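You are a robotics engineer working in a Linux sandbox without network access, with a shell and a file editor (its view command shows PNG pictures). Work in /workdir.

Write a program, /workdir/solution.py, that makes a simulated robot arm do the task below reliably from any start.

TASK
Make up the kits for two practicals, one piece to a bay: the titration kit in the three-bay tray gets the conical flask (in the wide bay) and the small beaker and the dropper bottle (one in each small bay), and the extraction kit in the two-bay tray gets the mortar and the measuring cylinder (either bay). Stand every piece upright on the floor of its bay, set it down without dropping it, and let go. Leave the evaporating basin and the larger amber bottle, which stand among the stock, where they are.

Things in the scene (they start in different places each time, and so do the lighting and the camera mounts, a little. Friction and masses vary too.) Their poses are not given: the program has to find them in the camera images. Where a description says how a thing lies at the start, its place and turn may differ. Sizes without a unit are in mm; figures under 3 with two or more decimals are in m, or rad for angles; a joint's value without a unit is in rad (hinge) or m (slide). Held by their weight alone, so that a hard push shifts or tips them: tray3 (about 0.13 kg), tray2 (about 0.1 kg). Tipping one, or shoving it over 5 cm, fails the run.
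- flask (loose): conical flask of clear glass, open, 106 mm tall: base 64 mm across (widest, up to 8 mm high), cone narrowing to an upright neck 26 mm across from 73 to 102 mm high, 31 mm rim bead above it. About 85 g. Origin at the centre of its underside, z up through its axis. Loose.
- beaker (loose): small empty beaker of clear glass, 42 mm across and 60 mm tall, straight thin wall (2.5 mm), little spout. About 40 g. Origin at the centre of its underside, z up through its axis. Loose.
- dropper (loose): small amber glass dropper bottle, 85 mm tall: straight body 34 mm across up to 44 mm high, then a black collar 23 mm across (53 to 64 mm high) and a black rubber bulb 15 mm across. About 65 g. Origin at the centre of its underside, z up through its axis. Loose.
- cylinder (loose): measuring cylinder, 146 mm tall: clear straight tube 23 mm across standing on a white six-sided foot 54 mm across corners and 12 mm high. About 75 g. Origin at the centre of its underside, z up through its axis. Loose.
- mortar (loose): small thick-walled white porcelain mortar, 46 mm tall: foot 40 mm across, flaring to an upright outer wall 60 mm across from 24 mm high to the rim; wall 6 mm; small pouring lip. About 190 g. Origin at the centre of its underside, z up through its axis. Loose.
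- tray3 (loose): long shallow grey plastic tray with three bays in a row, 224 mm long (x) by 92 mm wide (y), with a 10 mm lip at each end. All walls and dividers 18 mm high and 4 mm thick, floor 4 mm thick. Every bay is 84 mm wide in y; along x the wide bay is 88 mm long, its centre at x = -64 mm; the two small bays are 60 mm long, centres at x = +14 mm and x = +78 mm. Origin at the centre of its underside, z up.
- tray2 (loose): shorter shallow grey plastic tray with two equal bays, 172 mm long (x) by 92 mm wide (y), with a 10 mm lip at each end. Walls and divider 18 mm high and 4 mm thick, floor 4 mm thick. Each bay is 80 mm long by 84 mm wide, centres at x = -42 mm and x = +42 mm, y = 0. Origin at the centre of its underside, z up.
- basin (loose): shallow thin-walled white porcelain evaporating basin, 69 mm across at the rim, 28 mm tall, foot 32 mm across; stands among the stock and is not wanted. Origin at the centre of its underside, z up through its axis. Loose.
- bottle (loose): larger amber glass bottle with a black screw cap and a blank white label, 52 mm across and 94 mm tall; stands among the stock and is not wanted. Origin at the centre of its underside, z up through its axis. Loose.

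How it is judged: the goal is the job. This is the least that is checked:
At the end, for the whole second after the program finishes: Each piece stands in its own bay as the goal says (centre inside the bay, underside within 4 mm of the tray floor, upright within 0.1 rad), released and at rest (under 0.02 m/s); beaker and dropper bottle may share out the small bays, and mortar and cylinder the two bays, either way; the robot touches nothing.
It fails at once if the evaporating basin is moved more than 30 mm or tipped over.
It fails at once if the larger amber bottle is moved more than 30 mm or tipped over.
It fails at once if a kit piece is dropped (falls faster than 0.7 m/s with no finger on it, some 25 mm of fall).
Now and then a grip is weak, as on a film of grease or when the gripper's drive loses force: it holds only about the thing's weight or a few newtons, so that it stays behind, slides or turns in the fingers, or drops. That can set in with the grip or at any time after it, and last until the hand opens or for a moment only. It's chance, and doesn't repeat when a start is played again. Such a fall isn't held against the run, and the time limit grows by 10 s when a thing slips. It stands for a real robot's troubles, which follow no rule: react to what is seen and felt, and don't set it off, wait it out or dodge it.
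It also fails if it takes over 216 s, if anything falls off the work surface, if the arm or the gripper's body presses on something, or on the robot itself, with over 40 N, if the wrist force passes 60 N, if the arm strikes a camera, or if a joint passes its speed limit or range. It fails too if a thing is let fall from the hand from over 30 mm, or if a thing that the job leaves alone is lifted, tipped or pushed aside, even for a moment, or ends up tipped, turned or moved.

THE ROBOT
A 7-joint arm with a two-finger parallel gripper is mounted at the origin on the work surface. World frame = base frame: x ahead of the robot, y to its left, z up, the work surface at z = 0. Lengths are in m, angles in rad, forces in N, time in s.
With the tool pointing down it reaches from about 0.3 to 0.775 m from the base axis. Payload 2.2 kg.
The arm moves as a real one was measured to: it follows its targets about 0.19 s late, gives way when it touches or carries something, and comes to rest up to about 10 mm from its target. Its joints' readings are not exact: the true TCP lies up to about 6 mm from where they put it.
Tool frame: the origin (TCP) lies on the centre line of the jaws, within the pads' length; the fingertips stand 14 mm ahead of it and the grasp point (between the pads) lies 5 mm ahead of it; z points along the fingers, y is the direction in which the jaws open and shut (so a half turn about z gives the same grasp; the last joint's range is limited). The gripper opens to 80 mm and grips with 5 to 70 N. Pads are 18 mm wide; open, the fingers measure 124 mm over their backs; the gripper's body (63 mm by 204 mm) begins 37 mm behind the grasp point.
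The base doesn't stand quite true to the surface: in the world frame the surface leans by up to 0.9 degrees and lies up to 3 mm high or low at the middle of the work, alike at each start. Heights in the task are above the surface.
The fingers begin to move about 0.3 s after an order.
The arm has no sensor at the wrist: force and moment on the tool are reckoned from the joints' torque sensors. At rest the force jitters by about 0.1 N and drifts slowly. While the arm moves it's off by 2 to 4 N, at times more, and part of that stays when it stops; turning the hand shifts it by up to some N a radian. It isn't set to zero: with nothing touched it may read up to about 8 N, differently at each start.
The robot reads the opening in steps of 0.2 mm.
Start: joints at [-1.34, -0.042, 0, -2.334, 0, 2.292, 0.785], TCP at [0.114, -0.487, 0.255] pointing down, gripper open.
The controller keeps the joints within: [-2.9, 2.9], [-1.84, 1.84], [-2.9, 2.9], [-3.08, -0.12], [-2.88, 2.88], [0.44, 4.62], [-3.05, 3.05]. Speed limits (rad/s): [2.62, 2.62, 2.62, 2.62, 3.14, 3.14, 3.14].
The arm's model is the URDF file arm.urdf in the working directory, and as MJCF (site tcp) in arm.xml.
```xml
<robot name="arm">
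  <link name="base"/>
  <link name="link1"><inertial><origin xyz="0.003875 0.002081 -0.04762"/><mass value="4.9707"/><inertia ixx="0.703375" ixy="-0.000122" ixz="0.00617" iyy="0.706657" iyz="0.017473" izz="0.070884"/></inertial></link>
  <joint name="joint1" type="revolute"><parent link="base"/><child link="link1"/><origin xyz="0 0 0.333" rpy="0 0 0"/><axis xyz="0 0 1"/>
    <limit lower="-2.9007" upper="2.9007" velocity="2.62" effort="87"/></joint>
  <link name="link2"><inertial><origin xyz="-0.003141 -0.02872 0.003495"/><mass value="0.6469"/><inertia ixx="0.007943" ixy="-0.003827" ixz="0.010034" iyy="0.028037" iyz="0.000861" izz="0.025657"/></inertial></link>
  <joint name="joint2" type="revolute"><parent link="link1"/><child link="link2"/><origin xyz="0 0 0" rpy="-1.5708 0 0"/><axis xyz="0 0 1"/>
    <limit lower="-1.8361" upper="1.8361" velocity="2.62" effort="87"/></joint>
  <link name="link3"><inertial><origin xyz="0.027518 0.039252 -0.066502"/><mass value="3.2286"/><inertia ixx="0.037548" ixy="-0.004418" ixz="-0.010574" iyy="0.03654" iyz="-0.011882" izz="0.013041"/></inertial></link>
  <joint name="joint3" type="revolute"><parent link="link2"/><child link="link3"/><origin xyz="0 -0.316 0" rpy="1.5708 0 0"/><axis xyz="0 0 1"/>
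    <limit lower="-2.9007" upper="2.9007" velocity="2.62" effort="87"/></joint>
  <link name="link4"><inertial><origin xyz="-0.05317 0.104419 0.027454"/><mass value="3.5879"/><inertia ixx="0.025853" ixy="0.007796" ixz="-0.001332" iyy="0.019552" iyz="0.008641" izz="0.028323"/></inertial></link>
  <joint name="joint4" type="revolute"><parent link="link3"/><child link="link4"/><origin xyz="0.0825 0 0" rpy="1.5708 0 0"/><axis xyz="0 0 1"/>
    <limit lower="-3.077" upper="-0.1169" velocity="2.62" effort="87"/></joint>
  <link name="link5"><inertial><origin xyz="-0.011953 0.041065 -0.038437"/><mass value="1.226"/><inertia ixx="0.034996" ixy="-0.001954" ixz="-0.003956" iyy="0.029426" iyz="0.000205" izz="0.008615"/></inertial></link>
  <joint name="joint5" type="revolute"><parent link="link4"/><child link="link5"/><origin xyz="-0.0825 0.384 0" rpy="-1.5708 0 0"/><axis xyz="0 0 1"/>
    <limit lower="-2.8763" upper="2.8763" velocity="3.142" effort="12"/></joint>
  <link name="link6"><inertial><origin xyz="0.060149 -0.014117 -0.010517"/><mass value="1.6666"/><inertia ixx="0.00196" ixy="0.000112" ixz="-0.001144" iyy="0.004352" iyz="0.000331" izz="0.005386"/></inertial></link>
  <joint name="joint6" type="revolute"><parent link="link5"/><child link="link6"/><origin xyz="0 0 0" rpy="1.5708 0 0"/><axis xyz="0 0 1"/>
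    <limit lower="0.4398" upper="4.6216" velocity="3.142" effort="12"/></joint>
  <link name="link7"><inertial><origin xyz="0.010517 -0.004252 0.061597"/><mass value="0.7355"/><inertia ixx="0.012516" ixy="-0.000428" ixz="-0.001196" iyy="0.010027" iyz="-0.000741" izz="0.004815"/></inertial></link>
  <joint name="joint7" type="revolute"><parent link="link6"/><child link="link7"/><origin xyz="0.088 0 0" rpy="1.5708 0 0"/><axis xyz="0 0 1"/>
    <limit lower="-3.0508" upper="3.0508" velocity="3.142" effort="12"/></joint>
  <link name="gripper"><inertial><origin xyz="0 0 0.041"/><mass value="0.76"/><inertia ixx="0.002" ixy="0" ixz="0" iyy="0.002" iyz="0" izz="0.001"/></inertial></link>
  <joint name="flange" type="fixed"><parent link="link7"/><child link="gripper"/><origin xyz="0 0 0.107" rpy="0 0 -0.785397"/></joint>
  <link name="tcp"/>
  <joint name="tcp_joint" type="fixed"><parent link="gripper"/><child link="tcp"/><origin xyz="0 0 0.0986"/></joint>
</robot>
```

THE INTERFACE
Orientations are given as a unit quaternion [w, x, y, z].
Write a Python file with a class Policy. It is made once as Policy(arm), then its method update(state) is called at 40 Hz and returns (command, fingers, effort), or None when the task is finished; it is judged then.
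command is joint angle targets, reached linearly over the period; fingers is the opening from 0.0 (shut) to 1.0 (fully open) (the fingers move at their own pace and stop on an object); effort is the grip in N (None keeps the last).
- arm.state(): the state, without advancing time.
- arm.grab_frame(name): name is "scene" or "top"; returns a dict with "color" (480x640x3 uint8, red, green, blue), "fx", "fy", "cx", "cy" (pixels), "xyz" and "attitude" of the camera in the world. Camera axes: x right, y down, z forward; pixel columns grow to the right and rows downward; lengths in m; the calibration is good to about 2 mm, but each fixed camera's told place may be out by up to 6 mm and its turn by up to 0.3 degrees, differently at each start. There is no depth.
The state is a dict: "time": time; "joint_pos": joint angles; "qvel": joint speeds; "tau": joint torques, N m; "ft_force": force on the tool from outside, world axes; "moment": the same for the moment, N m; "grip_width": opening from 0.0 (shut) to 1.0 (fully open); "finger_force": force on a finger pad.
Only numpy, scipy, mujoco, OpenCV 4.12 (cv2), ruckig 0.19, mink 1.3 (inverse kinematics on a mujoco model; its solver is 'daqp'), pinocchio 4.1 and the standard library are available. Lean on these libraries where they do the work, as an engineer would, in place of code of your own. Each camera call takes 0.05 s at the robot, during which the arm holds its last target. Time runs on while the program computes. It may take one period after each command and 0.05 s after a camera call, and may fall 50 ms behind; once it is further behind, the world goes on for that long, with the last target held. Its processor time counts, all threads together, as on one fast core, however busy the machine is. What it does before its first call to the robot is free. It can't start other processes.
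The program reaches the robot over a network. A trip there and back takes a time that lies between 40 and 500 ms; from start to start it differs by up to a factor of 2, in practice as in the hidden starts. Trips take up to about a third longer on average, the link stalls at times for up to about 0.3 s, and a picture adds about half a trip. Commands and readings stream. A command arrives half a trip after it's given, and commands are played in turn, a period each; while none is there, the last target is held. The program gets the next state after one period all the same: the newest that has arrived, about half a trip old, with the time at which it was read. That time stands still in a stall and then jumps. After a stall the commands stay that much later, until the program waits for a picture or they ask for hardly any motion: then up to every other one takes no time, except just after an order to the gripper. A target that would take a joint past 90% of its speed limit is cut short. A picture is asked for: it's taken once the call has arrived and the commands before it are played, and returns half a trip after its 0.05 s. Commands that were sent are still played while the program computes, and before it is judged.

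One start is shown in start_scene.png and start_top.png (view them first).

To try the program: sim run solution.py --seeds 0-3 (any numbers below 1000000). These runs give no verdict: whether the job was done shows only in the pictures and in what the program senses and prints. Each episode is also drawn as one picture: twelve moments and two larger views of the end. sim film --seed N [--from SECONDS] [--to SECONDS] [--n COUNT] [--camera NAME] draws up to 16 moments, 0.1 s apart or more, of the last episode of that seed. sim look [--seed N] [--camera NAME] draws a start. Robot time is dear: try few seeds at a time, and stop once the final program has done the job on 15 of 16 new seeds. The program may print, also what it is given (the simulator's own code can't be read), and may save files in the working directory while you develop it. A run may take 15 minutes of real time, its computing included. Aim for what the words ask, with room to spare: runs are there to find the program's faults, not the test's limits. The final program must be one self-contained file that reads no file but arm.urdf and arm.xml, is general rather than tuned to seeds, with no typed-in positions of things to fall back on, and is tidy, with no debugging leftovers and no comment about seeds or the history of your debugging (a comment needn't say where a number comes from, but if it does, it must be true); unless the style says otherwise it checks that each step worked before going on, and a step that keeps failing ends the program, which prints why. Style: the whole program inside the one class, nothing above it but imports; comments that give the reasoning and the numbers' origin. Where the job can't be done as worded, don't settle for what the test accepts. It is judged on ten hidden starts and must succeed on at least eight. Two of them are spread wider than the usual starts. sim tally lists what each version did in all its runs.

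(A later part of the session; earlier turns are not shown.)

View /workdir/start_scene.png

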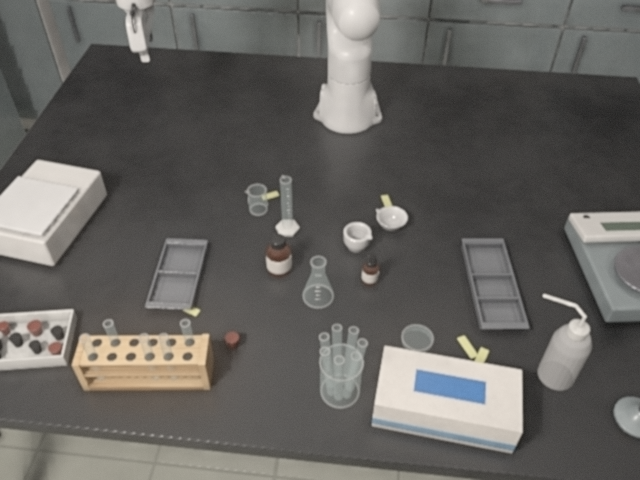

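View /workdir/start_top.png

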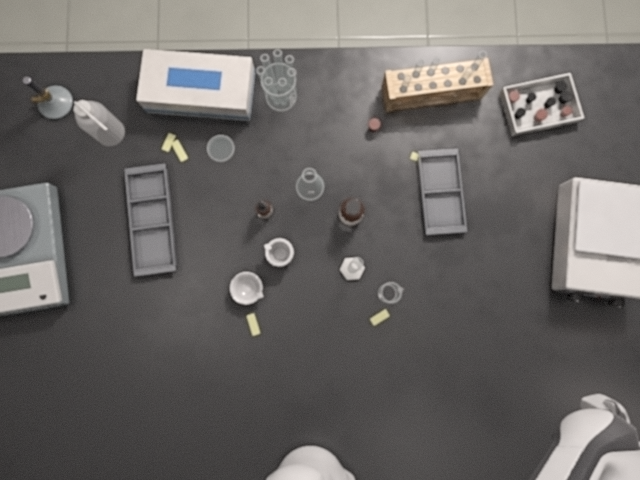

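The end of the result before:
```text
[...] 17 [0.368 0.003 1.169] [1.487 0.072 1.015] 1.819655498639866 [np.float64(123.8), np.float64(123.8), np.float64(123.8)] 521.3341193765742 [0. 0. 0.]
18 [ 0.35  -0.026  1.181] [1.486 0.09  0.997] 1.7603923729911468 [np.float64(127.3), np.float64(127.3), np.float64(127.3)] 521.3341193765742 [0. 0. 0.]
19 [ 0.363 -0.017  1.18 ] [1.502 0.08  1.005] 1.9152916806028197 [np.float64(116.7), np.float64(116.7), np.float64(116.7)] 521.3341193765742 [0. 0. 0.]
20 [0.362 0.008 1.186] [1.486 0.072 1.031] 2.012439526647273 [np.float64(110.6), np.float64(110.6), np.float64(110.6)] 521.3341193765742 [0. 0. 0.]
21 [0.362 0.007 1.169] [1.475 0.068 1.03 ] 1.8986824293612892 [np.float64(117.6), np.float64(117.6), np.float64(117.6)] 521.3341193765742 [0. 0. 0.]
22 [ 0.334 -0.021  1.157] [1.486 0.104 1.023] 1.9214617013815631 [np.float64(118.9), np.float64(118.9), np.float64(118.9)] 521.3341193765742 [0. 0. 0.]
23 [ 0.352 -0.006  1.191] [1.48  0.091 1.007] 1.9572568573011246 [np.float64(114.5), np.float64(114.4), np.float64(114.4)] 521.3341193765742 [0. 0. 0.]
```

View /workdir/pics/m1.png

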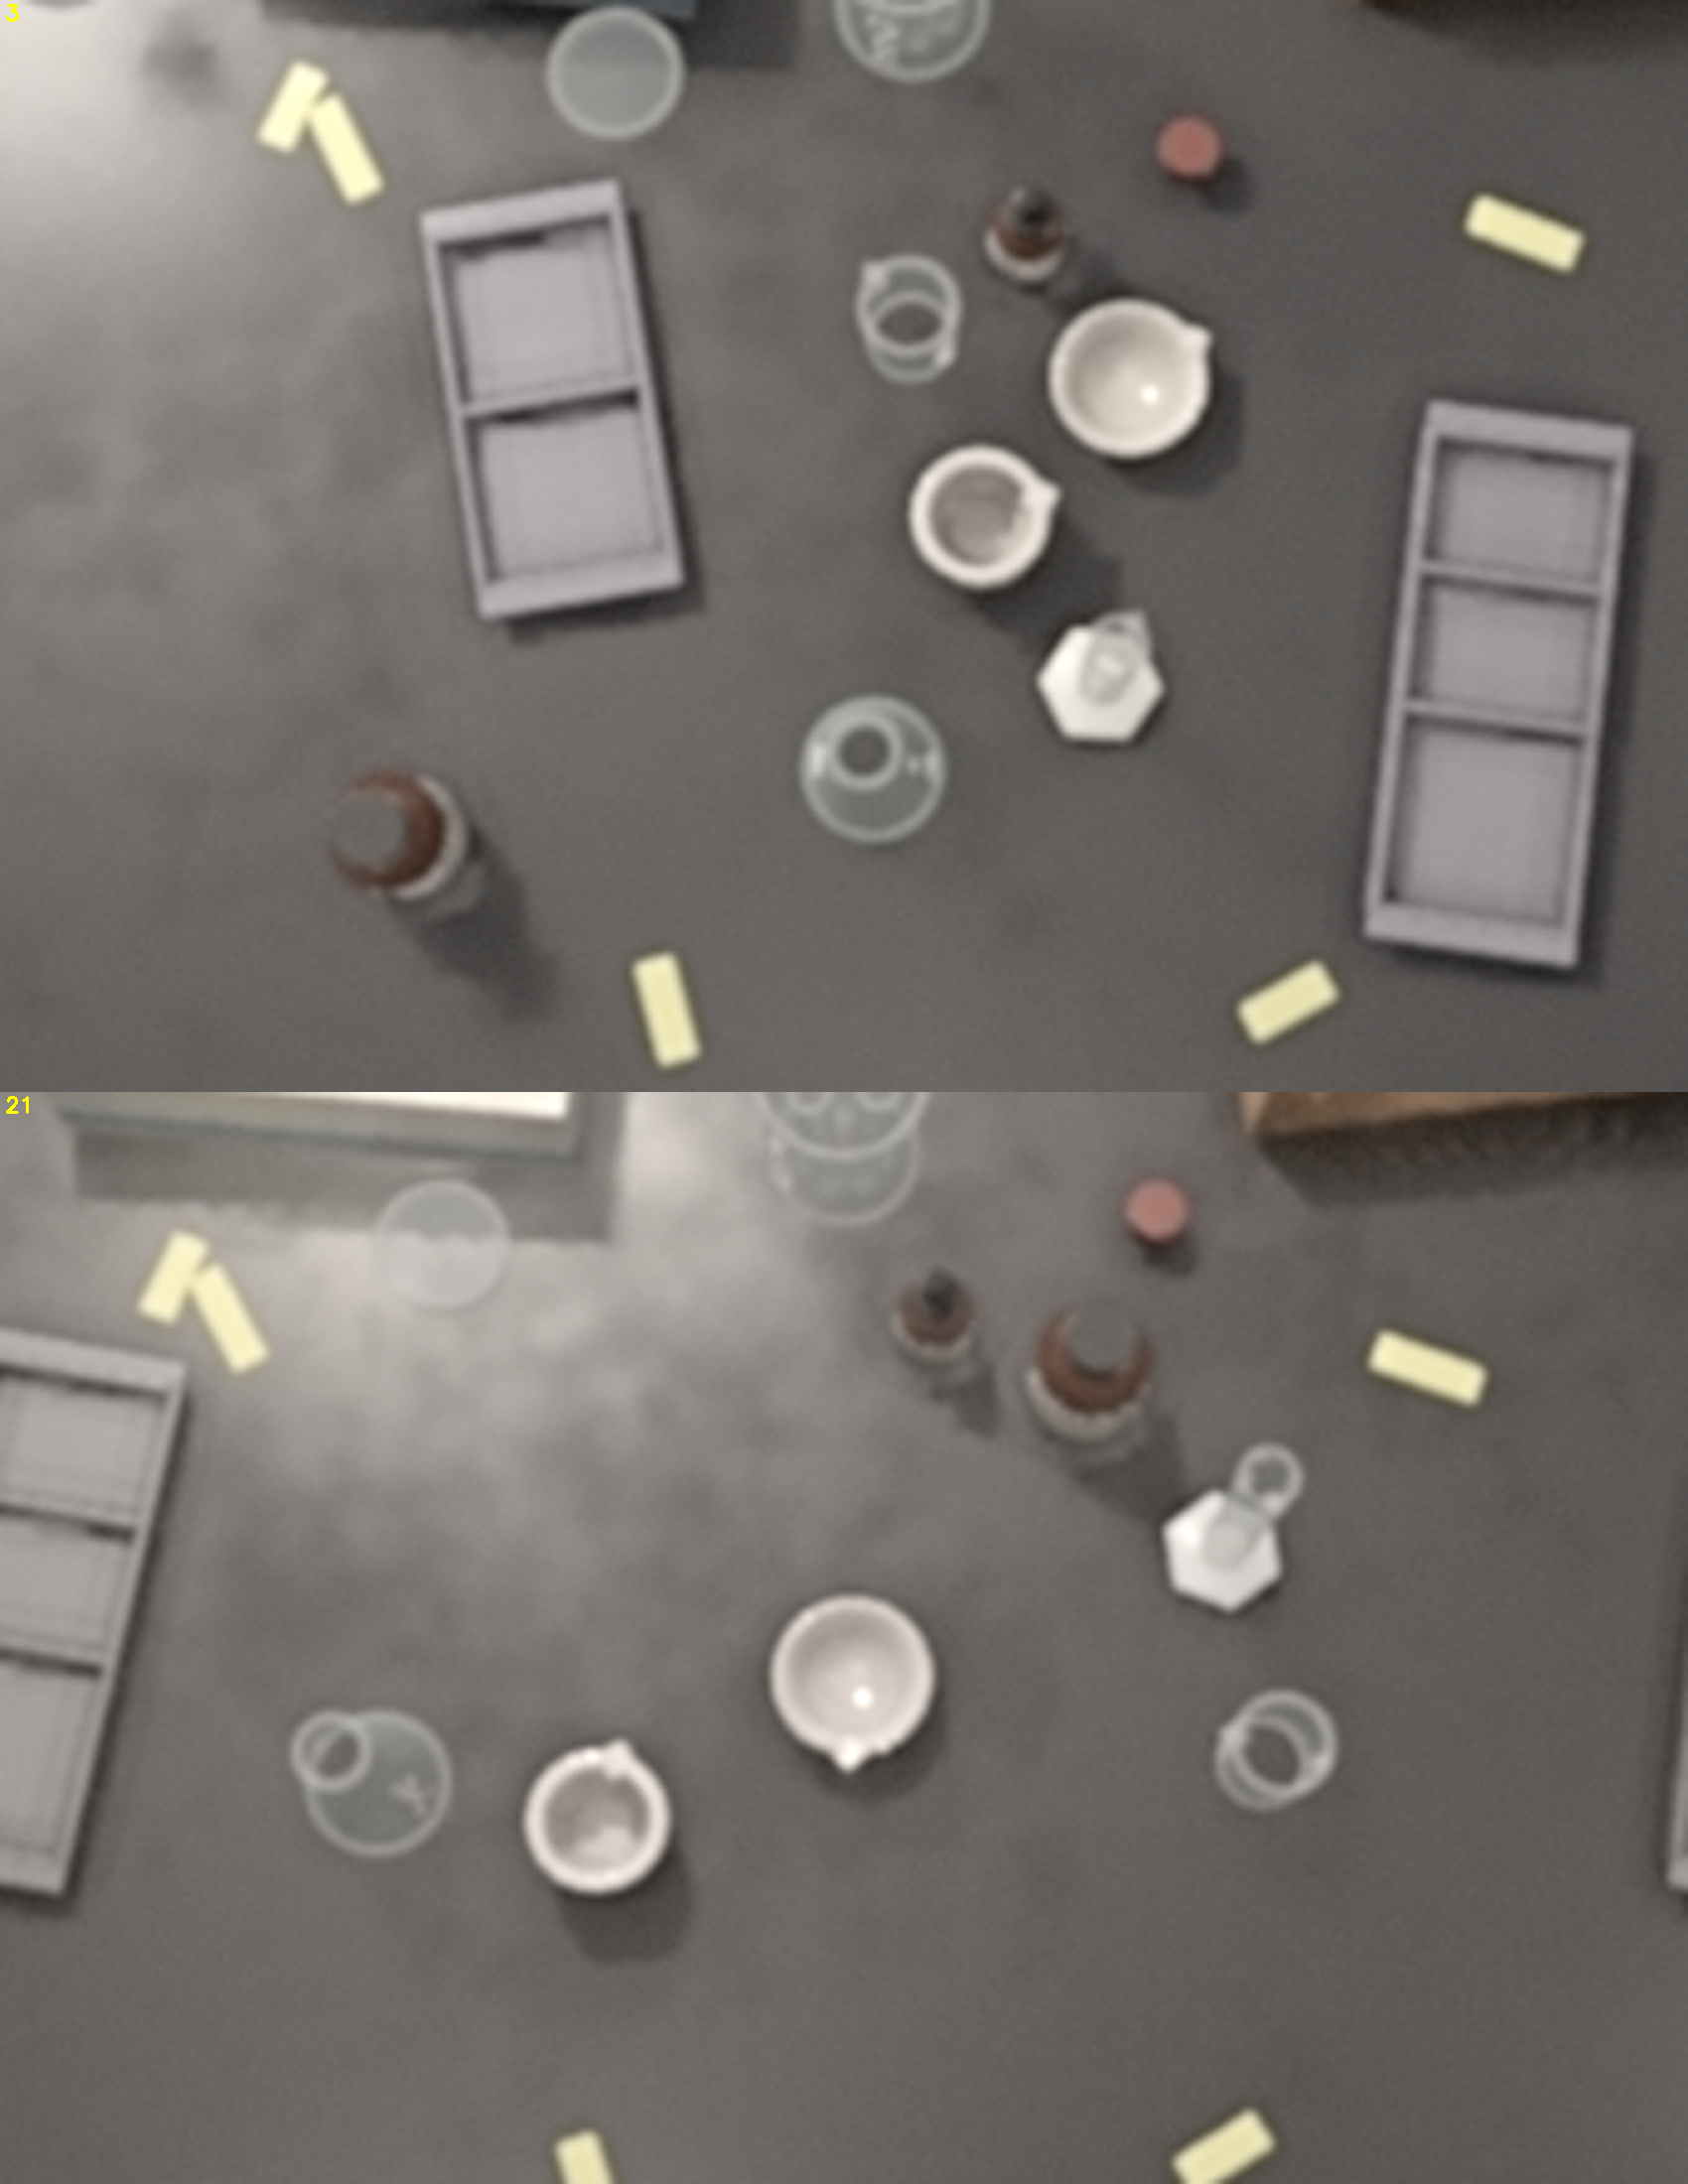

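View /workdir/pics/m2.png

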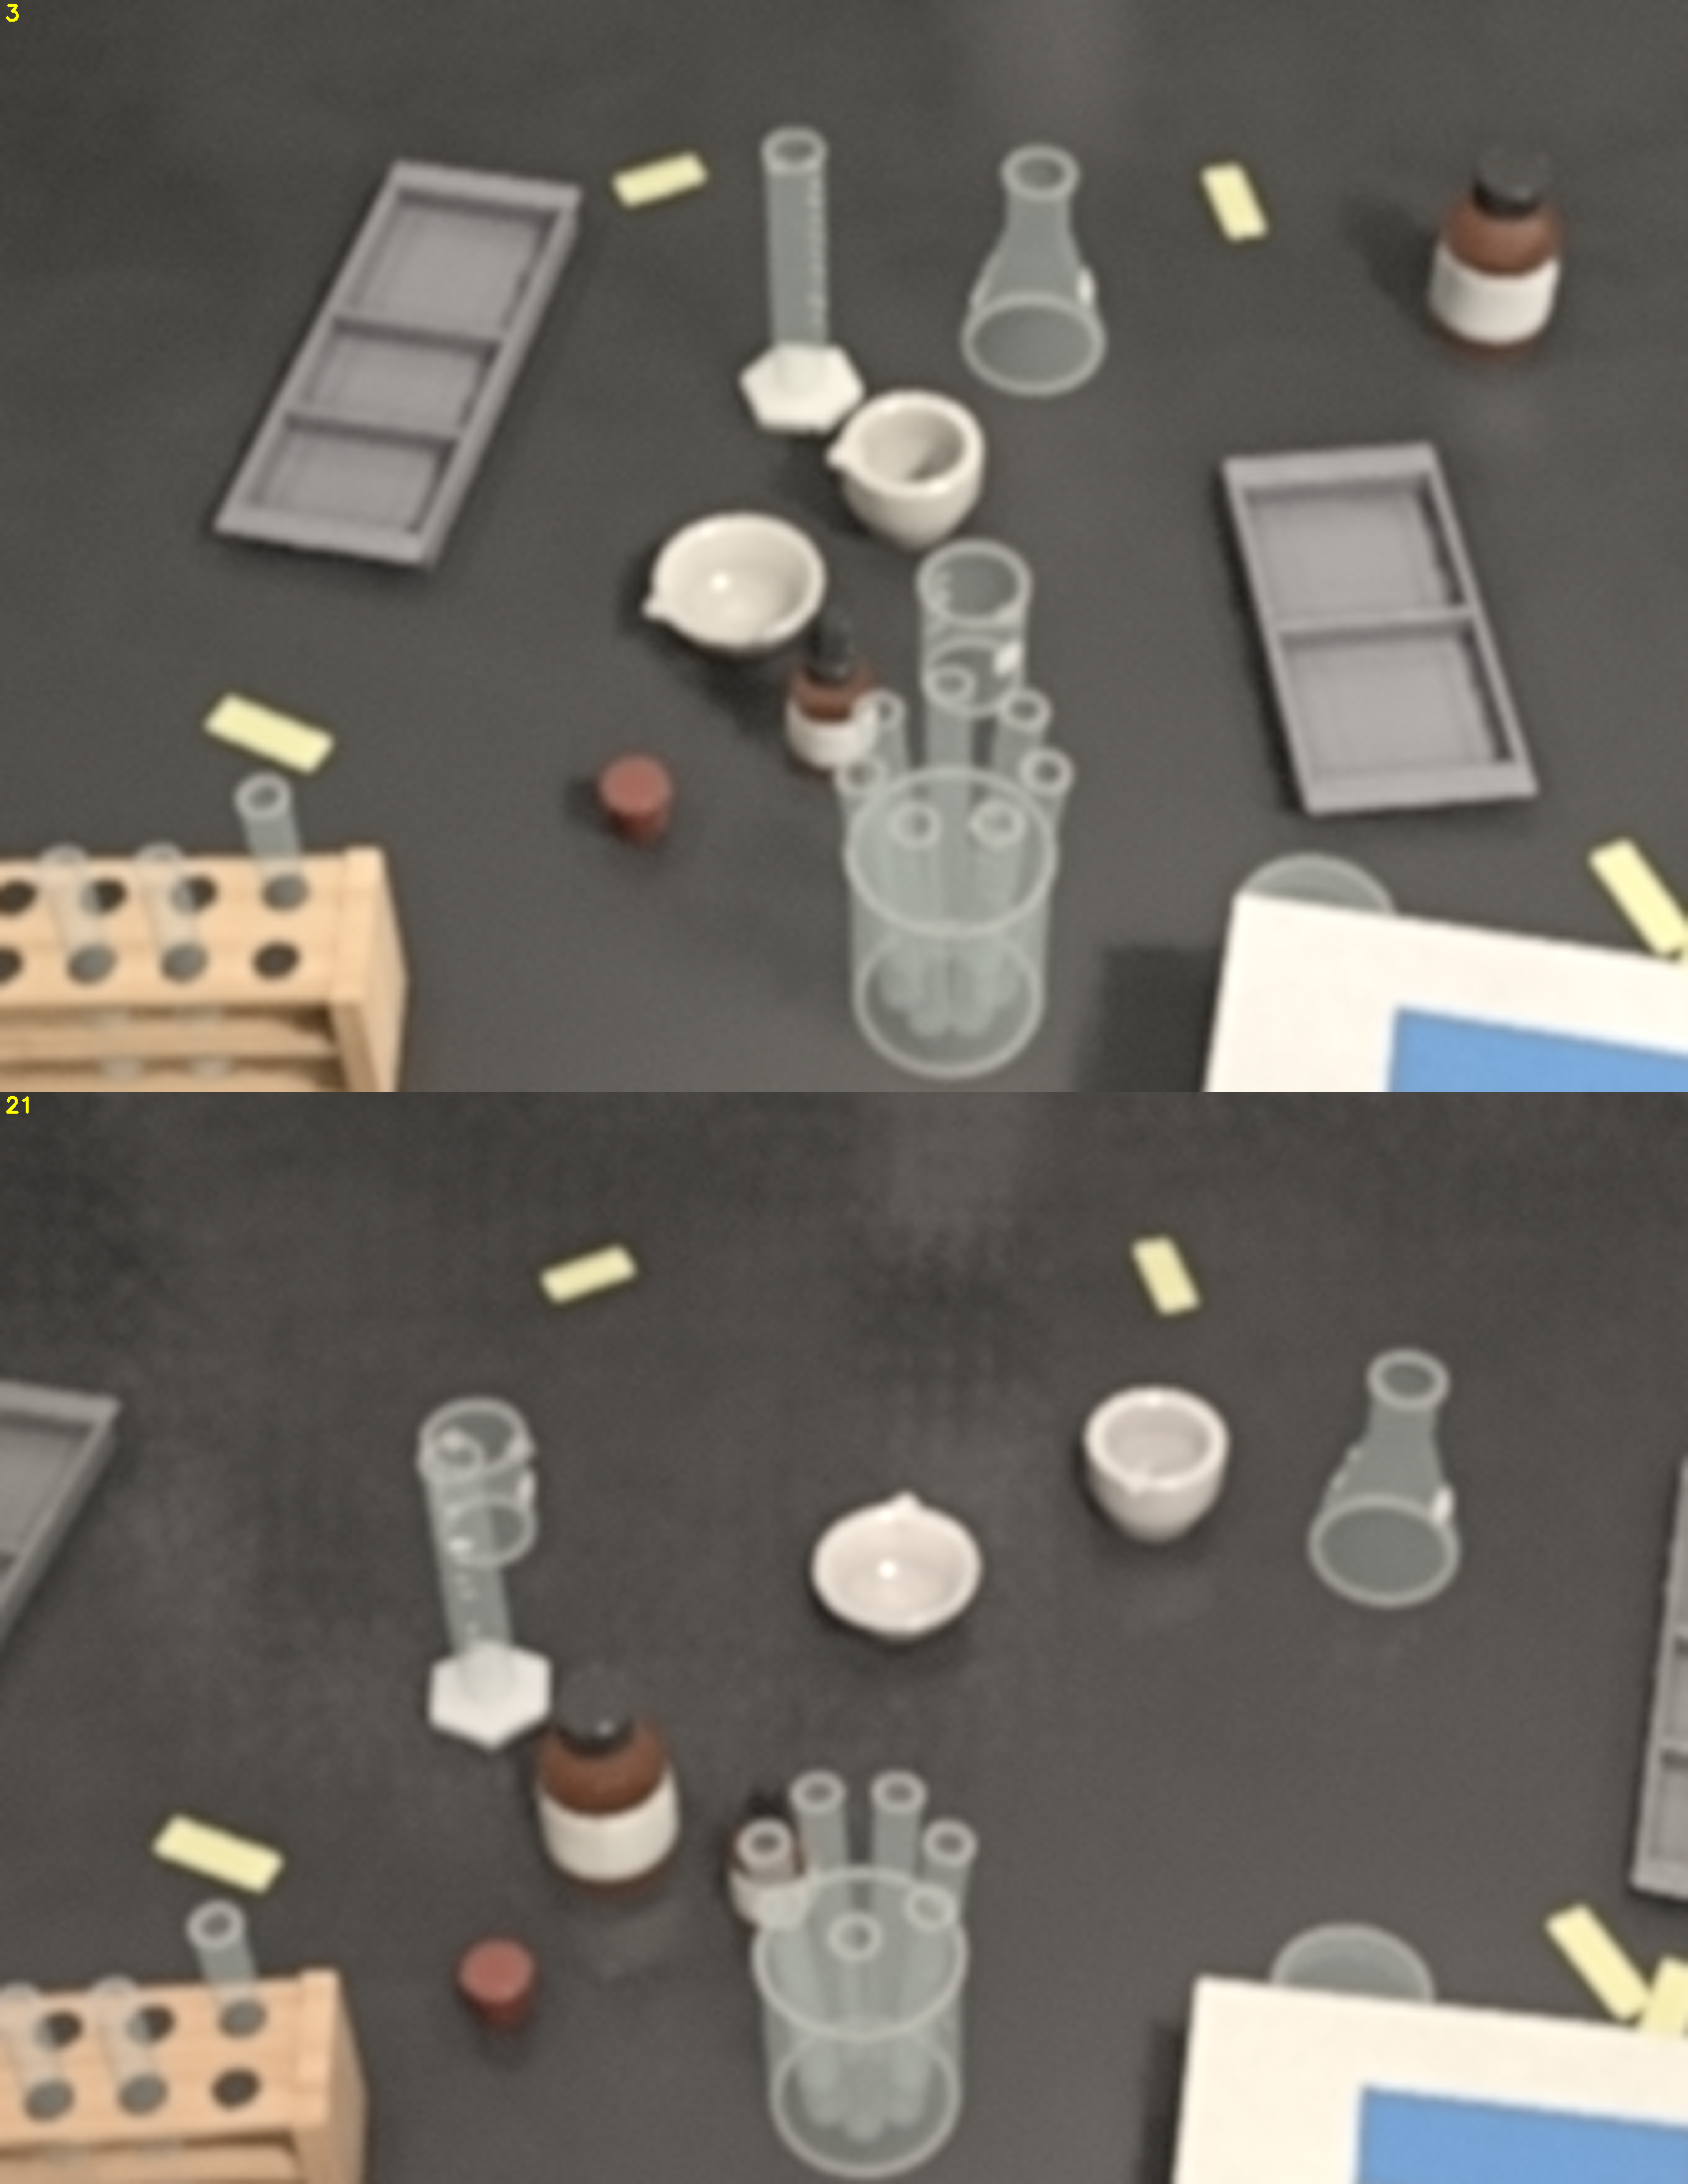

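```bash
cd /workdir; cat > exp1.py <<'E'
import numpy as np, pickle, mujoco, mink
from scipy.spatial.transform import Rotation as Rot
class Policy:
    def __init__(s, arm):
        s.arm=arm; s.m=mujoco.MjModel.from_xml_path('arm.xml'); s.cfg=mink.Configuration(s.m)
        s.task=mink.FrameTask('tcp','site',1.0,0.5); s.post=mink.PostureTask(s.m,[1e-3,1e-3,3e-2,1e-3,1e-3,1e-3,1e-3])
        s.st=arm.state(); s.q=s.st['joint_pos'].copy(); s.f=1.0; s.log=[]; s.pics=[]; s.g=s.run()
        s.p,s.R=s.fk(s.q)
    def fk(s,q):
        s.cfg.update(q); T=s.cfg.get_transform_frame_to_world('tcp','site'); return T.translation().copy(),T.rotation().as_matrix()
    def ik(s,p,R):
        s.cfg.update(s.q); t=s.q.copy(); t[2]=0; s.post.set_target(t)
        s.task.set_target(mink.SE3.from_rotation_and_translation(mink.SO3.from_matrix(R),p))
        for _ in range(3): s.cfg.integrate_inplace(mink.solve_ik(s.cfg,[s.task,s.post],1.0,'daqp',1e-6,limits=[]),1.0)
        return s.cfg.q.copy()
    def move(s,p,yaw,tilt,T):
        R=Rot.from_euler('y',-tilt).as_matrix()@Rot.from_euler('z',yaw).as_matrix()@np.diag([1,-1,-1.])
        p0,R0=s.p,s.R; w=Rot.from_matrix(R@R0.T).as_rotvec(); n=int(T*40); p=np.array(p)
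        for i in range(1,n+1):
            u=i/n;u=u**3*(10-15*u+6*u*u)
            s.p=p0+(p-p0)*u; s.R=Rot.from_rotvec(w*u).as_matrix()@R0; s.q=s.ik(s.p,s.R); yield
    def wait(s,T):
        for _ in range(int(T*40)): yield
    def snap(s):
        s.pics.append(dict(top=s.arm.grab_frame('top'),scene=s.arm.grab_frame('scene'),q=s.st['joint_pos'],w=s.st['grip_width']))
    def run(s):
        s.snap()
        yield from s.move([.45,-.15,.25],0,0,2.5); yield from s.wait(2); s.snap()
        yield from s.move([.55,-.1,.22],0,.8,2); yield from s.wait(1.5); s.snap()
        s.f=0; yield from s.wait(2); s.snap()
        yield from s.move([.55,.2,.22],0,0,2.5); yield from s.wait(1.5); s.snap()
        s.f=1
        yield from s.move([.55,.2,.22],1.5,0,2); yield from s.wait(1.5); s.snap()
        yield from s.move([.33,.0,.2],0,0,2); s.f=0; yield from s.wait(1.5)
        for d in ([.002,0,0],[.002,0,0],[.002,0,0],[0,.002,0],[0,.002,0],[0,.002,0]):
            yield from s.move(s.p+d,0,0,.2); yield from s.wait(.8)
        yield from s.move([.33,.0,.05],0,0,2); yield from s.wait(1.)
        f0=s.st['ft_force'][2]
        while s.p[2]>-.02 and s.st['ft_force'][2]-f0<9:
            s.p=s.p-[0,0,.012/40]; s.q=s.ik(s.p,s.R); yield
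        yield from s.wait(1.5); s.snap()
        yield from s.move([.33,.0,.08],0,0,1.5); yield from s.wait(1.)
        pickle.dump((s.log,s.pics),open('data/exp1.pkl','wb'))
    def update(s,st):
        s.st=st
        try: next(s.g)
        except StopIteration: return None
        s.log.append(dict(st,cmd=s.q.copy(),p=s.p.copy(),pm=s.fk(st['joint_pos'])[0],f=s.f))
        return s.q,s.f,20.
E
sim run exp1.py --seeds 0; python -c "import matplotlib" ; cat > pl.py <<'E'
import numpy as np,cv2
def plot(series,out,W=1700,H=230):
    ims=[]
    for name,t,Y in series:
        Y=np.asarray(Y,float).reshape(len(t),-1); t=np.asarray(t); im=np.full((H,W,3),255,np.uint8); lo,hi=Y.min(),Y.max()+1e-9
        X=lambda v:(60+(v-t[0])/(t[-1]-t[0])*(W-70))
        for v in np.linspace(lo,hi,5):
            y=int(H-15-(v-lo)/(hi-lo)*(H-30)); cv2.line(im,(60,y),(W,y),(225,225,225)); cv2.putText(im,'%.3g'%v,(0,y+4),0,.45,(0,0,0))
        for v in np.arange(np.ceil(t[0]),t[-1],max(1,int((t[-1]-t[0])/25))):
            cv2.line(im,(int(X(v)),0),(int(X(v)),H),(225,225,225)); cv2.putText(im,'%d'%v,(int(X(v)),H-2),0,.4,(0,0,0))
        for k in range(Y.shape[1]):
            cv2.polylines(im,[np.c_[X(t),H-15-(Y[:,k]-lo)/(hi-lo)*(H-30)].astype(np.int32)],False,[(0,0,255),(0,160,0),(255,0,0),(0,0,0),(200,0,200),(0,180,200),(200,200,0)][k%7],1,cv2.LINE_AA)
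        cv2.putText(im,name,(70,15),0,.5,(0,0,0)); ims.append(im)
    cv2.imwrite(out,np.vstack(ims))
E
python -c "
import pickle,numpy as np,cv2
from pl import plot
L,P=pickle.load(open('data/exp1.pkl','rb'))
g=lambda k:np.array([l[k] for l in L]); t=g('time')
plot([('p',t,g('p')),('err',t,np.clip(g('pm')-g('p'),-.012,.012)*1e3),('qerr',t,np.clip(g('joint_pos')-g('cmd'),-.02,.02)),('F',t,g('ft_force')),('M',t,g('moment')),('w',t,np.c_[g('f'),g('grip_width')])],'pics/p.png')
cv2.imwrite('pics/m1.png',np.vstack([np.hstack([p[c]['color'][:,:,::-1] for p in P[k:k+3]]) for k in (1,4) for c in ('top','scene') ]))
"
```

View /workdir/pics/p.png

View /workdir/pics/m1.png

```text
seed 0: ran (46.22 s)
  peaks (forces smoothed over 0.04 s; joint_speed as a share of its limit): {'wrist_N': 11.58, 'joint_speed': 0.74}
seed 0 drawn, picture: /workdir/pics/film_25_0.png
1 run
Traceback (most recent call last):
  File "<string>", line 1, in <module>
    import matplotlib
ModuleNotFoundError: No module named 'matplotlib'
```

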